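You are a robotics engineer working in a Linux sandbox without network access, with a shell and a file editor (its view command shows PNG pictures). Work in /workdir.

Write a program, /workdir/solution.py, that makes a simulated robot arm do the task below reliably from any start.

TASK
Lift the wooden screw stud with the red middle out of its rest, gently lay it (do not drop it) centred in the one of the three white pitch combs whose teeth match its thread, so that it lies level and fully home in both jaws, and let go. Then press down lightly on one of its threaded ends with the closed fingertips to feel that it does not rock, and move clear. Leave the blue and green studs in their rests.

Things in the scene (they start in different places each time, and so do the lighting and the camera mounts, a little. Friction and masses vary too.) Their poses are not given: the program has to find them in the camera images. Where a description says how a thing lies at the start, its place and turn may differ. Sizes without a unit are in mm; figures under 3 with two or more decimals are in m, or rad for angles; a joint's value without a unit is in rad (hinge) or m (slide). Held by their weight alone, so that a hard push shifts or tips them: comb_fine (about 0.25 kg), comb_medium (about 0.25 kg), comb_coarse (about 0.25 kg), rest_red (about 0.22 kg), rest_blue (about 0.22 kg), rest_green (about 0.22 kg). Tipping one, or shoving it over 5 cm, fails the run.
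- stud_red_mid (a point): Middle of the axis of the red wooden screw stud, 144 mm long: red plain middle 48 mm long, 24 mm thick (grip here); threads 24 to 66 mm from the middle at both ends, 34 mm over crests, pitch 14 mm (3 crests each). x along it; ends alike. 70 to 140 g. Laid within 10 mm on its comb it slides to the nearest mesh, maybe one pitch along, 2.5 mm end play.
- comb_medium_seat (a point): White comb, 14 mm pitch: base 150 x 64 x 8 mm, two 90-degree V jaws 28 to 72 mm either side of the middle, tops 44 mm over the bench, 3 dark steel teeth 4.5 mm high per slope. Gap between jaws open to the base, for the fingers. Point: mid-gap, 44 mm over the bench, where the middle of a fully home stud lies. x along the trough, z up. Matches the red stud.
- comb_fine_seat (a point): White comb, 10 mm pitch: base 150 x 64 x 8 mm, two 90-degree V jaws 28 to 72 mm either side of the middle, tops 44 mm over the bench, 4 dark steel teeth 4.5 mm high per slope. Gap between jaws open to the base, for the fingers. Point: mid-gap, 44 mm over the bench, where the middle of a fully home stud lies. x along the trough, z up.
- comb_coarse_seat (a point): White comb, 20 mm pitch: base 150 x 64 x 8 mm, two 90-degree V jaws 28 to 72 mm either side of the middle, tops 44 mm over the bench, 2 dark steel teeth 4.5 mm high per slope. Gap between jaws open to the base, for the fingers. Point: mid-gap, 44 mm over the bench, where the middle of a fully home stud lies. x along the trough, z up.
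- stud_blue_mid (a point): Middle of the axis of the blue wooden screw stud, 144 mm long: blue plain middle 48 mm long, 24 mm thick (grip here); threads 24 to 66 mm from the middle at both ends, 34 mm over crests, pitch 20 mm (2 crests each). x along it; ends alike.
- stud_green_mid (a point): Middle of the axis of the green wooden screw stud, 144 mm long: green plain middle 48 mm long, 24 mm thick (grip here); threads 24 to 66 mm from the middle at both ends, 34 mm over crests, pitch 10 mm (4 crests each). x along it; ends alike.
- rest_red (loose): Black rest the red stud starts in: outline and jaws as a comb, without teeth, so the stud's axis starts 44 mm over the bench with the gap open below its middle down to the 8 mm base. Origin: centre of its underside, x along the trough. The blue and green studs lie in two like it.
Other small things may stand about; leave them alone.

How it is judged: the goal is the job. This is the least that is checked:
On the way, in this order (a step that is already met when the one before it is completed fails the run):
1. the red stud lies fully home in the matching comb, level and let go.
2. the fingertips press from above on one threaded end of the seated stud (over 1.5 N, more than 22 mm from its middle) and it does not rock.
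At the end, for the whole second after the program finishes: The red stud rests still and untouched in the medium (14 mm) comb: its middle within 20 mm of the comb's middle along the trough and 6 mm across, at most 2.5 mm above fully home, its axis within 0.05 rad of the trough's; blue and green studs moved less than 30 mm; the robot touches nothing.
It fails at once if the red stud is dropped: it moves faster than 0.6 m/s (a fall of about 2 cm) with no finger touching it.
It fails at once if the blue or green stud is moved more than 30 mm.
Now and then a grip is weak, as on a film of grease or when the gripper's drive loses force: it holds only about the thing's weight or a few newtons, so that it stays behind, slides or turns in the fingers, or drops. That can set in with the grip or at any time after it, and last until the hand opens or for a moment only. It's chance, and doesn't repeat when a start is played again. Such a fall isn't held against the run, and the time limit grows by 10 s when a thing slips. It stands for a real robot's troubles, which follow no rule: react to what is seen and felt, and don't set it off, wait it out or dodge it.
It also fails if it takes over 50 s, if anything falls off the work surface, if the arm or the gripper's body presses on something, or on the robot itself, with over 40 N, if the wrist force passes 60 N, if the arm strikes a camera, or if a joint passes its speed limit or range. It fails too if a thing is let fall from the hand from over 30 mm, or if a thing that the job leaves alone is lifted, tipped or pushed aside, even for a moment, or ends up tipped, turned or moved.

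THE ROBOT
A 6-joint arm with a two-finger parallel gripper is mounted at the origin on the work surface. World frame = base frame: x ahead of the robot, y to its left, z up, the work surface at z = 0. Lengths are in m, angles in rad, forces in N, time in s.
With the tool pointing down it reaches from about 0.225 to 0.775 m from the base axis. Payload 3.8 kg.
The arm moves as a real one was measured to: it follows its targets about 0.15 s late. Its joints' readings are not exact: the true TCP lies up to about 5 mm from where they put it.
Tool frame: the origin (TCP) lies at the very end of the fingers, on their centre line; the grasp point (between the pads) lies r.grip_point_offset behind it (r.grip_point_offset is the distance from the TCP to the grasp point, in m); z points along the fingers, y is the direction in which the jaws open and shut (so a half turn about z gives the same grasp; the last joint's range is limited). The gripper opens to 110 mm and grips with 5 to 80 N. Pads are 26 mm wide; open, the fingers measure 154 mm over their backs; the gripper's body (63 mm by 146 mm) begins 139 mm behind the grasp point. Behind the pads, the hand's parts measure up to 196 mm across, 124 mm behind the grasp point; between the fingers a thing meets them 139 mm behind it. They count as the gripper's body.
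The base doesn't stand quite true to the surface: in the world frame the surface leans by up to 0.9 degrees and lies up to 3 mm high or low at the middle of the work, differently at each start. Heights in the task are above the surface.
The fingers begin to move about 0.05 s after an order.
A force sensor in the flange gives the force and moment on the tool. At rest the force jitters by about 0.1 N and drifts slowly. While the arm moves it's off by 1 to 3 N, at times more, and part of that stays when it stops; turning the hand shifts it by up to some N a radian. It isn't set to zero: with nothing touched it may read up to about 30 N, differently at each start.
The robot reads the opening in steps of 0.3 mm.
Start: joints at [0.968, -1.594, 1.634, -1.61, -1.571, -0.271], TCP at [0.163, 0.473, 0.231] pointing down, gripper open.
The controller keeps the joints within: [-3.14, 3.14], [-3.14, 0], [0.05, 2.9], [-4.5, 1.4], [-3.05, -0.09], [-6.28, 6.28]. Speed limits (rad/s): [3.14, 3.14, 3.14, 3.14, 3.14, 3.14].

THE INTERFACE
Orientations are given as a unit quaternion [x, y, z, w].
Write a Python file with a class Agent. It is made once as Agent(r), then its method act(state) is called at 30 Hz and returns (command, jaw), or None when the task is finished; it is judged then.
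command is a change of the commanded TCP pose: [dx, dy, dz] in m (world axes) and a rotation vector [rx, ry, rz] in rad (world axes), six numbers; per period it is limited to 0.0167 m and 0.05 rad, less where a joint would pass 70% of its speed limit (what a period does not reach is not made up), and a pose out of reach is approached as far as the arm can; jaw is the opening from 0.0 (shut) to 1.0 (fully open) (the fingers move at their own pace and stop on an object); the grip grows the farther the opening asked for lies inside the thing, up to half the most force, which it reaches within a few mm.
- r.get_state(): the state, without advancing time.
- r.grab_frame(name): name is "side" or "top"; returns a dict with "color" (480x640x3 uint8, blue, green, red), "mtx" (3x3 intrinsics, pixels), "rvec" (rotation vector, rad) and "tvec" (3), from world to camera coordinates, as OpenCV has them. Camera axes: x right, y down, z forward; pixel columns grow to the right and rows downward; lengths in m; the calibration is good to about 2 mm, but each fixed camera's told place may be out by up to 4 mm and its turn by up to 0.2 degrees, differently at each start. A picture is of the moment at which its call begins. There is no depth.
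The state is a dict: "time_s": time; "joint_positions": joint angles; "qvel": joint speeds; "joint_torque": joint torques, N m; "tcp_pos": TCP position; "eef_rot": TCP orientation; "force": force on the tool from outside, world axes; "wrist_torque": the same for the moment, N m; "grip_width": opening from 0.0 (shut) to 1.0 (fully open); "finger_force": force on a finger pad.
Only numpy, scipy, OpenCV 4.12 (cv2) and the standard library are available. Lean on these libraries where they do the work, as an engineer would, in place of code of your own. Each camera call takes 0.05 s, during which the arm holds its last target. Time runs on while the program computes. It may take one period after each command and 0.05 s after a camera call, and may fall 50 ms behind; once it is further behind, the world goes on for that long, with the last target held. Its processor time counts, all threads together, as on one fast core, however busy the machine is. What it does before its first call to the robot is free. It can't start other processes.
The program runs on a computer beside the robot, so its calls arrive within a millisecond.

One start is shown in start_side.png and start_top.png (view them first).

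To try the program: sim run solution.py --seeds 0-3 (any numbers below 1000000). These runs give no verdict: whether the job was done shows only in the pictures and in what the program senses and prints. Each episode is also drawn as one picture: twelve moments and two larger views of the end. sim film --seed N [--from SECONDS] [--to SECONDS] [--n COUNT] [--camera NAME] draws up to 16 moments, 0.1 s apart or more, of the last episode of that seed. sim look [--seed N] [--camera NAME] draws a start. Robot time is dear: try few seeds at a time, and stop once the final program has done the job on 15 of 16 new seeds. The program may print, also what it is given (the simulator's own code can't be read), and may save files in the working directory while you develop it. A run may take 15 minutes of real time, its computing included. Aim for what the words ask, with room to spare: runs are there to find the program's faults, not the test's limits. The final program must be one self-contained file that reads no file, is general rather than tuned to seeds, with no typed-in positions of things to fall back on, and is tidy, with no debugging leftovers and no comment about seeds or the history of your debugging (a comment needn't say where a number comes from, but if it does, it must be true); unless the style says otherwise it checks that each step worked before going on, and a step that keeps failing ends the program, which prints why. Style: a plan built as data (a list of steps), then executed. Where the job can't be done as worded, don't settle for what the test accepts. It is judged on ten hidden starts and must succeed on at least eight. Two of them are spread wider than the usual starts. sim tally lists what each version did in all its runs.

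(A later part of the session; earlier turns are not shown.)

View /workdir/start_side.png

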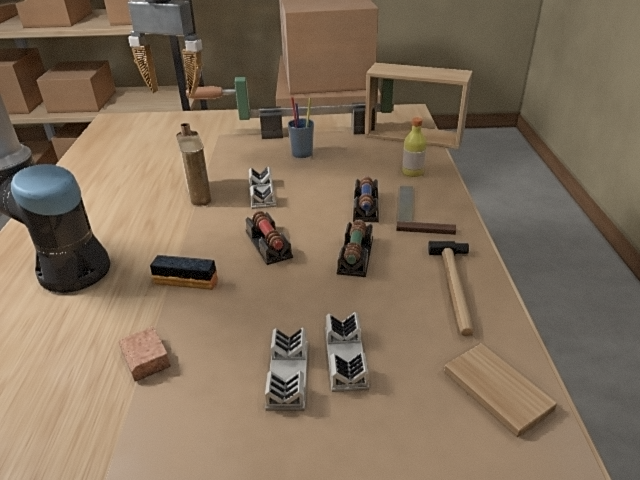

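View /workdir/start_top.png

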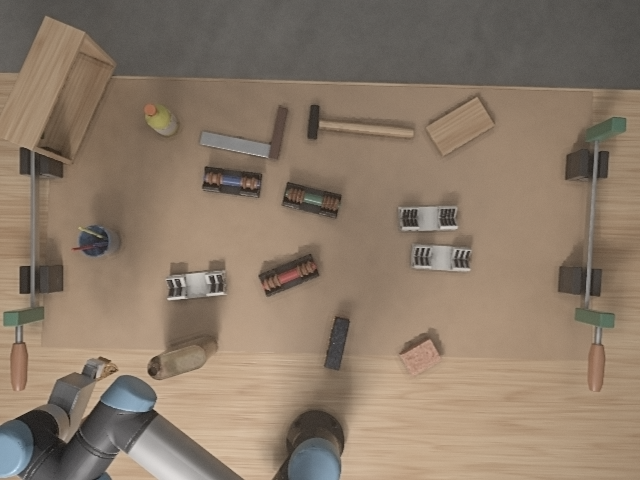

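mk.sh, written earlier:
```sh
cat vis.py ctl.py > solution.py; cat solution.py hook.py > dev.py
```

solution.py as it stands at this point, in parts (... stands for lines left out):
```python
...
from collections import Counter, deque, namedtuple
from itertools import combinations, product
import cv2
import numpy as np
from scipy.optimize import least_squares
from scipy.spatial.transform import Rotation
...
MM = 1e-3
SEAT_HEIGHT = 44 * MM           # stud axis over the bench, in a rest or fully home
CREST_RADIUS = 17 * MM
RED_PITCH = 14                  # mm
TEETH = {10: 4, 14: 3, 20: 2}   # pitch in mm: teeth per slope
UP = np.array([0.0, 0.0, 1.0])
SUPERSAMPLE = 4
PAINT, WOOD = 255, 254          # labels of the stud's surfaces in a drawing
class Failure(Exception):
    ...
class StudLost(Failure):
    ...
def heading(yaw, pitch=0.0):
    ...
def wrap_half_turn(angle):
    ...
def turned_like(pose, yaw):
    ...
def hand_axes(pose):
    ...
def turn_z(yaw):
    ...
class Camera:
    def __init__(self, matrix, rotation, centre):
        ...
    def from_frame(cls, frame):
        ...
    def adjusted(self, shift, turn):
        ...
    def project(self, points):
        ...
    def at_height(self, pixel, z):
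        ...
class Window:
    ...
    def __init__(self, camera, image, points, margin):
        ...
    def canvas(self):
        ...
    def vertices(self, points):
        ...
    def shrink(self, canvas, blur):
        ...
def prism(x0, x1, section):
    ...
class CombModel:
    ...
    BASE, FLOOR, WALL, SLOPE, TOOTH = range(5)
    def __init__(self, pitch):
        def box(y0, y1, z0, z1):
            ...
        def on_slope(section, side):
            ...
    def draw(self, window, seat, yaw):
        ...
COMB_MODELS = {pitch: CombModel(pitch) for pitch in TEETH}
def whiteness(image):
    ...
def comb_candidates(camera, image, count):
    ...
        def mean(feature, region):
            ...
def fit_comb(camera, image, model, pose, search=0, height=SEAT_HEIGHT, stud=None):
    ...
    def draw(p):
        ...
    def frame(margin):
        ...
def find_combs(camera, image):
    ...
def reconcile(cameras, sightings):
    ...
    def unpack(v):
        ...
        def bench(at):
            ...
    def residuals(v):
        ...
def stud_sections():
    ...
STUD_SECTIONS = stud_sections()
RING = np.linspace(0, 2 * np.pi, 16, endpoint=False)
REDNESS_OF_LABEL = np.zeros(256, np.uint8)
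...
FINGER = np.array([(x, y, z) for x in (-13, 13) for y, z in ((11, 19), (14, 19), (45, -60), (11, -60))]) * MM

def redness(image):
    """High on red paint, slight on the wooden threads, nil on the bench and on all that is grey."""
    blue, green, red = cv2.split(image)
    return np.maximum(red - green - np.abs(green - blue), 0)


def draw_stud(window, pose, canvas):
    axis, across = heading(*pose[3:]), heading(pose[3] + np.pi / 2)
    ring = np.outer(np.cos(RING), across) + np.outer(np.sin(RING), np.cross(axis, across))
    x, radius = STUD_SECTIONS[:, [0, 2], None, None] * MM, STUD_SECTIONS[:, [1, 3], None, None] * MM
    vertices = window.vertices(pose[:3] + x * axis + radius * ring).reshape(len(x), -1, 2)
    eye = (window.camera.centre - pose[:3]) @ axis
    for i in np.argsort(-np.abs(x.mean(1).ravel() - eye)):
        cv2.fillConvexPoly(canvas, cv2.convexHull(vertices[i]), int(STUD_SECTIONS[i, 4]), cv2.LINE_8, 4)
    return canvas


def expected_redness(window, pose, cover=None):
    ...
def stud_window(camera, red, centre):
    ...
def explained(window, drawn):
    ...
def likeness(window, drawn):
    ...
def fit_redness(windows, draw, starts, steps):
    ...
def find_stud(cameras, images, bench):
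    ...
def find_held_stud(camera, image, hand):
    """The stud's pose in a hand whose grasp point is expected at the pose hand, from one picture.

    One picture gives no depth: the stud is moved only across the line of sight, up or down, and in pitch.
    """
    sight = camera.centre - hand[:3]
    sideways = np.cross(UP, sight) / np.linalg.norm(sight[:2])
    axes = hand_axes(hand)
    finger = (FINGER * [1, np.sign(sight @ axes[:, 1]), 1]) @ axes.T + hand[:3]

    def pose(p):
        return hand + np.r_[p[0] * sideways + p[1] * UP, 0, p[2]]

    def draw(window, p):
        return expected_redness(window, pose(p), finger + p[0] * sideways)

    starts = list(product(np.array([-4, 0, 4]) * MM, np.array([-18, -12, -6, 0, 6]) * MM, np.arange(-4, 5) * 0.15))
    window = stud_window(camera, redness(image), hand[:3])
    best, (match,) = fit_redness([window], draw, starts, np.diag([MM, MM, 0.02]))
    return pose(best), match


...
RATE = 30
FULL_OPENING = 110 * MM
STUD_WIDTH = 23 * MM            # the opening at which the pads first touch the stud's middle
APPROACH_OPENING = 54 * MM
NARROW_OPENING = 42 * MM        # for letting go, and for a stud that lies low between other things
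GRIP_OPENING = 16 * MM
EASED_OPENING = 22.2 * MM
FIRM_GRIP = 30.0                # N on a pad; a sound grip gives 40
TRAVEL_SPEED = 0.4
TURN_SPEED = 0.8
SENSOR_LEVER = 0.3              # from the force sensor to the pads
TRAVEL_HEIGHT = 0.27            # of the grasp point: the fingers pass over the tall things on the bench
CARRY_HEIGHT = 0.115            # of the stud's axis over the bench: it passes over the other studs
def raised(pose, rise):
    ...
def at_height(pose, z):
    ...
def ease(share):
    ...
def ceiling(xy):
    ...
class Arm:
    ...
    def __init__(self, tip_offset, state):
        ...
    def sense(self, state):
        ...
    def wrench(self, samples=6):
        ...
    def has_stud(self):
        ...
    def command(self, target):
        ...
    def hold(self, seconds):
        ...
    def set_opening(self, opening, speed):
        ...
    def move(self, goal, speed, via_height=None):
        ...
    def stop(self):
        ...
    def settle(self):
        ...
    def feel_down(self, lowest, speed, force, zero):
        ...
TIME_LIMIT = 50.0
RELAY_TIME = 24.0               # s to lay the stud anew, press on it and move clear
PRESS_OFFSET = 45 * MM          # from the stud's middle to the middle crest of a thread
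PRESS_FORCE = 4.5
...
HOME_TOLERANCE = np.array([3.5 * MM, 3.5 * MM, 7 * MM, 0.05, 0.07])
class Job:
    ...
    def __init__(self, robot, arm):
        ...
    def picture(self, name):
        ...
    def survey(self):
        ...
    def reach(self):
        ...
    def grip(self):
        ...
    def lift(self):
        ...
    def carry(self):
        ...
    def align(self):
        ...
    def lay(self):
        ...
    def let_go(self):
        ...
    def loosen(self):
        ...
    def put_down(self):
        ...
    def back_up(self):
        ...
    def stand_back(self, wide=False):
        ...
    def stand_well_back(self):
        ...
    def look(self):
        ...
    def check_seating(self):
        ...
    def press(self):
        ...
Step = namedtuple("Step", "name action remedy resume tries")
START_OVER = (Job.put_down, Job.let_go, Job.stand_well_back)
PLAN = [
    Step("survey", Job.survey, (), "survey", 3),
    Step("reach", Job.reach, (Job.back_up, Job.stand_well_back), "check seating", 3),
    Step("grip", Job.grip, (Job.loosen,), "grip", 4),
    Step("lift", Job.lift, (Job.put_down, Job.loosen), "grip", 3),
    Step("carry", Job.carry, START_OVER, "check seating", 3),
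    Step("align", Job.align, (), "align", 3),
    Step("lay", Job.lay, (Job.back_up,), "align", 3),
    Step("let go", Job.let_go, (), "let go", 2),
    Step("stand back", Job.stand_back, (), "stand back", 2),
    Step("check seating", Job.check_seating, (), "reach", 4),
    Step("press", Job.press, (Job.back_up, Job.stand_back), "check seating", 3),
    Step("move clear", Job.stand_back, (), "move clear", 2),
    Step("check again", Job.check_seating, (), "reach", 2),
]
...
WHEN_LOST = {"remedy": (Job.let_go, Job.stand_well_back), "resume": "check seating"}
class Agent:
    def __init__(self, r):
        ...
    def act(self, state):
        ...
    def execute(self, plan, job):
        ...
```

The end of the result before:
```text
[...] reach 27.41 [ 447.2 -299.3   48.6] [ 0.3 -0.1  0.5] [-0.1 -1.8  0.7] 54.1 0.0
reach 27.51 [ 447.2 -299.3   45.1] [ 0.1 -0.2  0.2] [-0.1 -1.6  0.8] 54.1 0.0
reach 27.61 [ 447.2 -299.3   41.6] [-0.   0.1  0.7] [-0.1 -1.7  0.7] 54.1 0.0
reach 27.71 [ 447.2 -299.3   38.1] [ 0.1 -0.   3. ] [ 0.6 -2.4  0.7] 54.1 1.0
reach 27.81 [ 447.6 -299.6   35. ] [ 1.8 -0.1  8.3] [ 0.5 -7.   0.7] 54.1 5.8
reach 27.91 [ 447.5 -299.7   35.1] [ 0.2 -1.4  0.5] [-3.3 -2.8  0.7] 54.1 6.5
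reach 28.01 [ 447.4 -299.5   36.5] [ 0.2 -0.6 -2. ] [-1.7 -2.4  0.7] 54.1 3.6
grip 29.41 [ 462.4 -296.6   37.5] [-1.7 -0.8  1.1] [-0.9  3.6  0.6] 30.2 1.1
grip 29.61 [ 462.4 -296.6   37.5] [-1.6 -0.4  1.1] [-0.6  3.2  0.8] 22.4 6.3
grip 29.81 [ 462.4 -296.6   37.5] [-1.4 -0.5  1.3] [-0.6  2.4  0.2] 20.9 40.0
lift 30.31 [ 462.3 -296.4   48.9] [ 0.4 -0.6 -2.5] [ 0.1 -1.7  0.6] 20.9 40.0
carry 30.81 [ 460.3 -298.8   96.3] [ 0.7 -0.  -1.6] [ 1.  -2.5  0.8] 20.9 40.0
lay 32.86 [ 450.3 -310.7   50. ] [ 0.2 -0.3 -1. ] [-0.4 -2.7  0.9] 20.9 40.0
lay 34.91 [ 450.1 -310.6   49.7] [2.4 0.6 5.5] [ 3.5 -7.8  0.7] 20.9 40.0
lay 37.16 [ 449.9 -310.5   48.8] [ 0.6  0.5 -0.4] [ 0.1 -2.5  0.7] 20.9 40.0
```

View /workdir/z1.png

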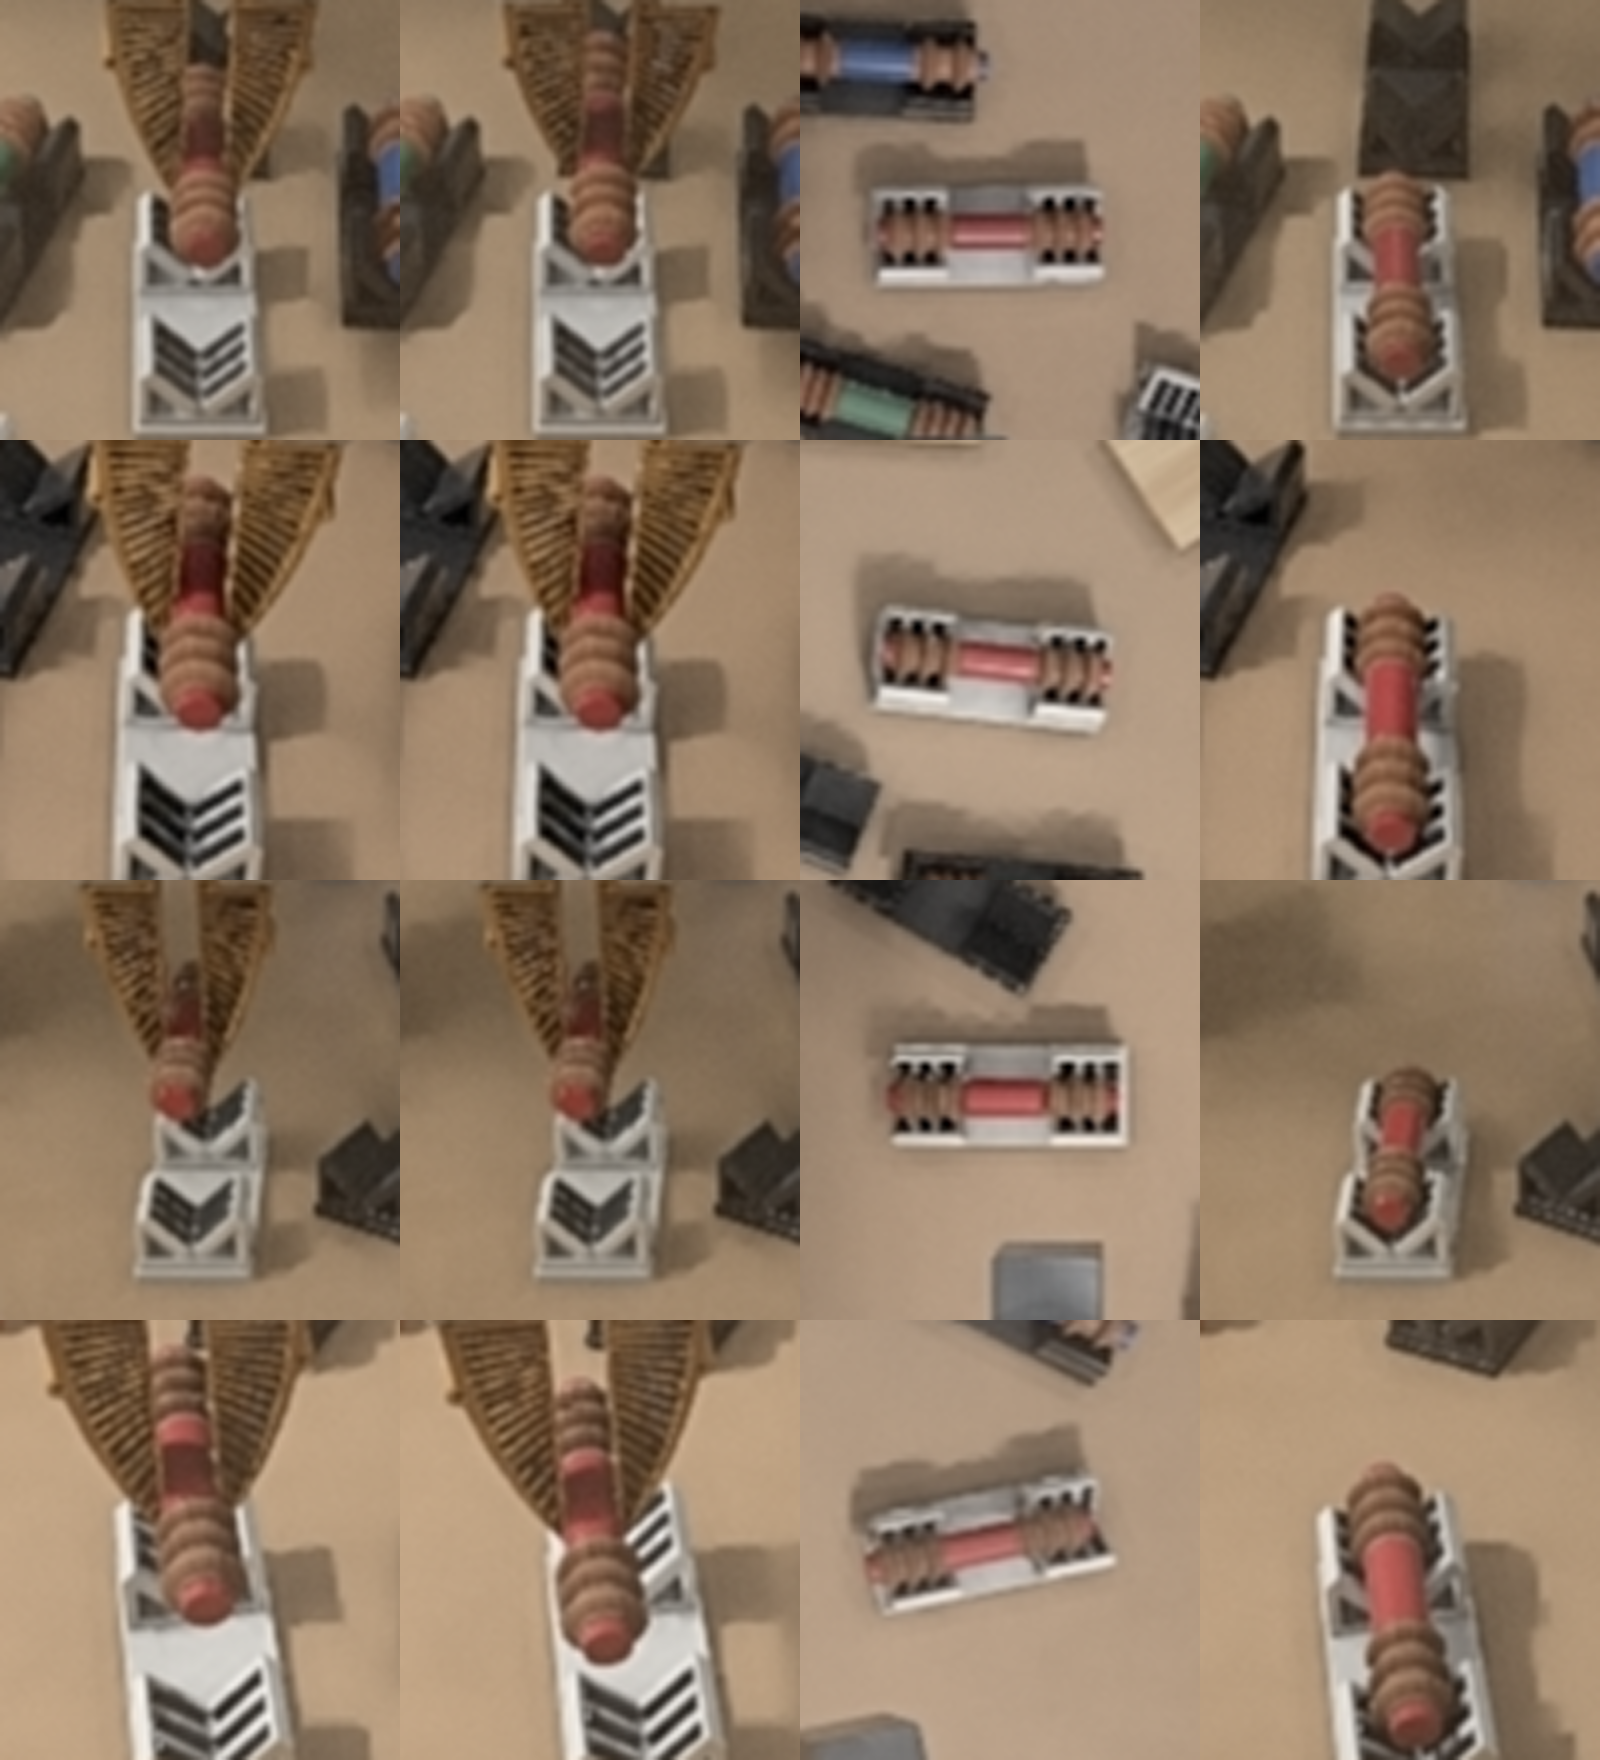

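```bash
cd /workdir; cat > t5.py <<'E'
import pickle,glob,time
exec(open('solution.py').read())
np.set_printoptions(suppress=True,linewidth=200,precision=1)
class R:
    def grab_frame(s,n): return s.d[n]
class A:
    def hold(s,t): return []
D=[]
for fn in sorted(glob.glob('data/r_*.pkl')):
    log,pics=pickle.load(open(fn,'rb'))
    r=R(); r.d={'top':pics[0][2],'side':pics[1][2]}; j=Job(r,A()); list(j.survey())
    P=[p for p in pics if p[0]=='align' and p[1]=='side'][0]
    hand=log[P[3]-1][2].copy(); hand[:2]=j.seat[:2]
    zl=[l[1]['tcp_pos'][2]+.0189 for l in log if l[0]=='let_go'][0]
    D.append((fn[7:15],j.cameras['side'],P[2]['color'].astype('f4'),hand,j.seat[2]-zl))
pickle.dump([(a,(c.matrix,c.rotation,c.centre),i,h,z) for a,c,i,h,z in D],open('held.pkl','wb'))
E
python3 t5.py; cat > t6.py <<'E'
import pickle
exec(open('solution.py').read())
np.set_printoptions(suppress=True,linewidth=200,precision=2)
D=pickle.load(open('held.pkl','rb'))
r0=redness
def nm(s,c,pw=1):
    def f(im): return r0(im)*(300/(cv2.GaussianBlur(im.sum(2),(0,0),s)+c))**pw
    return f
def nr(s,c):
    def f(im): return r0(im)*(130/(cv2.GaussianBlur(im[...,2],(0,0),s)+c))
    return f
for name,f in(('lin',r0),('n1.6',nm(1.6,10)),('n1',nm(1,10)),('r1.6',nr(1.6,0)),('r2.5',nr(2.5,0)),('n1.6p',nm(1.6,10,1.3))):
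    redness=f; o=[]
    for k,c,im,h,z in D:
        p,m=find_held_stud(Camera(*c),im,h); o.append([(p-h)[0]*1e3,(p[2]-h[2]-z)*1e3,p[4],m])
    o=np.array(o); print(name,'\n x',o[:,0].round(1),'\n z',o[:,1].round(1),'\n pitch',o[:,2],'\n',o.mean(0),o.std(0),o[:,3].min())
print([d[0] for d in D])
E
python3 t6.py
```

```text
lin 
 x [-0.6  1.6  0.1  0.6 -0.1 -7.5 -0.2  1.2 -2.5  0.9  0.8  0.6 -0.   1.  -0.7  0.6 -2.7 -0.3 -4.8 -1.9 -0.9 -0.3 -0.3  1.6  0.8 -1.5  1.1] 
 z [ 2.1  4.5  0.2 -3.3  0.5  1.6 -0.9 -1.2 -1.  -1.9 -1.6 -2.8 -0.4  7.7 -4.3 -2.9 -5.5 -2.6  1.5  2.8 -8.3 -1.6 -4.2 -5.8 -1.5 -2.2 -0.3] 
 pitch [ 0.02 -0.01 -0.    0.05  0.07  0.    0.05  0.02  0.04  0.05  0.01  0.17  0.09  0.03  0.05  0.03  0.11  0.04  0.03 -0.01  0.11  0.03  0.04  0.06  0.04  0.05  0.01] 
 [-0.5  -1.16  0.04  0.87] [1.98 3.24 0.04 0.04] 0.7567449412542955
n1.6 
 x [ 0.2  3.   0.2  1.3 -0.4 -7.2 -0.1  1.6 -1.9  1.4  1.   1.   0.4  1.2 -0.2  1.8 -1.9  0.5 -4.3 -0.9 -0.4 -0.3  0.   2.3  1.1 -0.6  2.1] 
 z [ 2.7  1.7 -1.  -1.4  0.9  3.3  0.4  2.1  0.8 -0.  -1.2  4.3  3.   7.3 -2.   2.7 -2.1 -0.9  2.5  1.3 -2.3 -1.5  0.2 -2.7  1.4 -1.3 -1.8] 
 pitch [ 0.01  0.04  0.02  0.    0.06 -0.02  0.03 -0.02  0.01  0.04 -0.01  0.06  0.04  0.04  0.   -0.07  0.05  0.01  0.01 -0.    0.04  0.04 -0.03  0.01  0.    0.03  0.02] 
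 [0.04 0.6  0.02 0.9 ] [2.05 2.35 0.03 0.05] 0.6965476311918755
n1 
 x [ 0.3  2.   0.2  1.3 -0.1 -7.1 -0.   1.7 -1.9  1.5  1.   1.1  0.5  1.3 -0.2  1.9 -2.   0.5 -4.1 -0.9 -0.3 -0.2  0.2  2.5  1.2 -0.5  2.1] 
 z [ 2.3 10.4 -1.4 -1.2  0.5  3.4  0.4  2.3  0.4  0.2 -1.3  4.6  3.4  7.3 -2.1  4.3 -2.2 -1.1  2.5  1.3 -2.2 -1.4  0.6 -2.6  1.8 -1.3 -2. ] 
 pitch [ 0.01 -0.1   0.02 -0.    0.06 -0.02  0.03 -0.02  0.02  0.03 -0.01  0.06  0.03  0.04  0.   -0.1   0.06  0.01  0.01 -0.    0.03  0.04 -0.04  0.   -0.01  0.03  0.02] 
 [0.07 1.   0.01 0.89] [1.99 3.08 0.04 0.05] 0.6588214820974497
r1.6 
 x [ 0.2  2.3  0.3  1.2 -0.4 -7.3 -0.1  1.5 -2.1  1.3  1.   1.   0.4  1.3 -0.3  1.8 -2.   0.5 -4.4 -1.  -0.4 -0.3 -0.   2.2  1.  -0.6  2. ] 
 z [ 2.8  6.  -0.8 -1.4  0.8  3.   0.6  2.3  1.   0.3 -1.2  4.6  2.9  7.2 -2.1  2.3 -1.8 -1.1  2.5  2.  -2.3 -1.1  0.1 -2.8  1.6 -1.2 -1.7] 
 pitch [ 0.01 -0.03  0.02 -0.    0.06 -0.02  0.02 -0.03  0.01  0.03 -0.01  0.05  0.04  0.04  0.   -0.07  0.05  0.01  0.   -0.01  0.03  0.03 -0.03 -0.   -0.01  0.03  0.01] 
 [-0.04  0.83  0.01  0.9 ] [2.01 2.53 0.03 0.04] 0.7253750658770455
r2.5 
 x [ 0.1  2.6  0.3  1.2 -0.5 -7.4 -0.1  1.3 -2.2  1.2  1.   0.9  0.3  1.2 -0.2  1.6 -2.   0.4 -4.5 -1.1 -0.5 -0.4 -0.1  1.9  0.9 -0.7  1.9] 
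 z [ 2.9  4.2 -0.3 -1.5  1.   3.   0.6  2.3  0.9  0.1 -1.2  4.3  2.4  7.4 -2.2  0.9 -1.8 -0.9  2.4  2.  -2.4 -1.  -0.6 -3.1  1.5 -1.2 -1.1] 
 pitch [ 0.   -0.    0.01  0.    0.06 -0.02  0.02 -0.03  0.01  0.03 -0.01  0.06  0.04  0.03  0.01 -0.04  0.05  0.01  0.01 -0.01  0.03  0.03 -0.02  0.   -0.    0.03  0.01] 
 [-0.11  0.69  0.01  0.9 ] [2.04 2.38 0.03 0.04] 0.7577590141470837
n1.6p 
 x [ 0.5  4.1  0.2  1.5 -0.4 -7.1 -0.   1.7 -1.8  1.4  1.1  1.1  0.5  1.3 -0.1  2.1 -1.7  0.8 -4.1 -0.6 -0.3 -0.2  0.2  2.4  1.2 -0.3  2.4] 
 z [ 2.7 -2.5 -1.6 -0.8  0.6  3.7  0.7  2.7  1.   1.4 -1.   5.1  3.8  7.2 -1.5  3.9 -0.9 -0.7  3.3  0.9 -1.5 -1.3  1.4 -1.7  2.7 -1.2 -2. ] 
 pitch [ 0.01  0.1   0.03 -0.01  0.06 -0.03  0.03 -0.03  0.01  0.02 -0.01  0.05  0.03  0.04 -0.01 -0.09  0.03  0.01 -0.01  0.    0.03  0.04 -0.05 -0.01 -0.02  0.03  0.02] 
 [0.21 0.9  0.01 0.89] [2.11 2.48 0.04 0.05] 0.6687855626317192
['01341cbb', '08bceade', '0ad2d38e', '1a140260', '1f02f6c1', '2537c338', '33798ae7', '3ed5332d', '48db005c', '512a0a7b', '541603ea', '6546d517', '6eda5d4a', '6f69a672', '7fe9ef98', '8b6358a0', 'a7ed2671', 'b2acda6c', 'cc1ecbf6', 'd5d5134a', 'd7ce1e85', 'db4f5a56', 'e0a9d499', 'e5d2e620', 'eca8feb1', 'f4a745b6', 'fc6ec73c']
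```

```bash
cd /workdir; python3 - <<'E'
s=open('vis.py').read()
s=s.replace('''def draw_stud(''','''def unshaded_redness(image):
    """Redness evened out for shadow, such as the hand casts on the stud that it holds."""
    return redness(image) * 130 / (cv2.GaussianBlur(image[..., 2], (0, 0), 2.5) + 1)


def draw_stud(''',1).replace("stud_window(camera, redness(image), hand[:3])","stud_window(camera, unshaded_redness(image), hand[:3])")
open('vis.py','w').write(s)
E
sh mk.sh; mkdir -p old; mv data/r_* old/
cat dev.py - > fh.py <<'E'
def _h(j):
    for h in (.071,.028):
        yield from j.arm.move(raised(j.home,h),.15); yield from j.arm.settle(); _L['tag']='hov'; j.picture('top'); _L['log'][-1]+=((j.arm.target-j.bias+j.in_hand),)
    yield from j.arm.hold(.04)
PLAN[6:]=[PLAN[6]._replace(action=_h)]
E
sim run fh.py --seeds 206,207,200,209,101,106,2,1 | grep -E "seed.*ran|KEY|held|align"
cat > t7.py <<'E'
import pickle,glob
exec(open('solution.py').read())
class R:
    def grab_frame(s,n): return s.d[n]
class A:
    def hold(s,t): return []
D=[];T=[]
for fn in sorted(glob.glob('data/r_*.pkl')):
    log,pics=pickle.load(open(fn,'rb'))
    r=R(); r.d={'top':pics[0][2],'side':pics[1][2]}; j=Job(r,A()); list(j.survey()); c=j.cameras['top']; o=[]
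    for P in [p for p in pics if p[0]=='hov']:
        pose=log[P[3]-1][4]; im=P[2]['color'].astype('f4'); D.append((fn[7:15],(c.matrix,c.rotation,c.centre),im,pose))
        u=tuple(c.project(pose[:3]).round())
        o+=[cv2.getRectSubPix(P[2]['color'],(96,44),u),cv2.cvtColor(np.clip(cv2.getRectSubPix(unshaded_redness(im),(96,44),u)*5,0,255).astype('u1'),8)]
    T.append(cv2.resize(np.hstack(o),None,fx=5,fy=5,interpolation=2)); print(fn,pose.round(3))
pickle.dump(D,open('top.pkl','wb')); cv2.imwrite('z1.png',np.vstack(T))
E
python3 t7.py
```

View /workdir/z1.png

```text
seed 206: ran (15.0 s, 0.52 s of it while the program computed)
       held [ 1.2  0.2  4.6  0.  32.5] 0.86
     [12.3] align bias [3.5 3. ] inhand [4.6 0. ]
       KEY 6f69a672 dFz reach 1.4 grip 0.8
seed 207: ran (15.52 s, 0.68 s of it while the program computed)
       held [-0.2 -0.  -2.3  0.   5.5] 0.93
     [12.9] align bias [ 5.6 -1.6] inhand [-2.3  0. ]
       KEY 7fe9ef98 dFz reach 1.3 grip 0.9
seed 200: ran (13.13 s, 0.68 s of it while the program computed)
       held [-0.5  0.1 -1.3  0.  27.8] 0.94
     [10.5] align bias [4.9 0.8] inhand [-1.3  0. ]
       KEY db4f5a56 dFz reach 1.9 grip 1.3
seed 209: ran (12.3 s, 0.65 s of it while the program computed)
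       held [ 0.2  0.   1.4  0.  23.3] 0.84
     [9.7] align bias [-0.2 -0. ] inhand [1.4 0. ]
       KEY 0ad2d38e dFz reach 1.3 grip 0.6
seed 101: ran (13.59 s, 0.68 s of it while the program computed)
       held [ 1.  -0.  -0.7  0.   4.4] 0.94
     [11.0] align bias [2.7 0. ] inhand [-0.7  0. ]
       KEY 1a140260 dFz reach 1.6 grip 1.2
seed 106: ran (12.67 s, 0.62 s of it while the program computed)
       held [-1.1  0.1  2.4  0.  -6. ] 0.91
     [10.0] align bias [ 1.1 -0.1] inhand [2.4 0. ]
       KEY d5d5134a dFz reach 1.1 grip 0.8
seed 2: ran (12.47 s, 0.69 s of it while the program computed)
       held [ 0.8 -0.1 -1.1  0.  14.5] 0.94
     [9.9] align bias [-1.9  0.4] inhand [-1.1  0. ]
       KEY b2acda6c dFz reach 1.3 grip 0.8
seed 1: ran (15.85 s, 0.77 s of it while the program computed)
       held [2.5 0.4 3.  0.  6.1] 0.75
     [13.2] align bias [ 3.5 -1.6] inhand [3. 0.]
       KEY 08bceade dFz reach 1.4 grip 0.7
data/r_08bceade.pkl [ 0.419 -0.002  0.069 -1.614  0.   ]
data/r_0ad2d38e.pkl [ 0.433  0.047  0.077 -1.468  0.   ]
data/r_1a140260.pkl [ 0.595  0.108  0.071 -1.642  0.   ]
data/r_6f69a672.pkl [ 0.445 -0.31   0.07  -1.386  0.   ]
data/r_7fe9ef98.pkl [ 0.491  0.287  0.074 -1.683  0.   ]
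data/r_b2acda6c.pkl [ 0.692  0.012  0.073 -1.798  0.   ]
data/r_d5d5134a.pkl [ 0.629 -0.032  0.072 -1.733  0.   ]
data/r_db4f5a56.pkl [ 0.685 -0.212  0.075 -1.634  0.   ]
```

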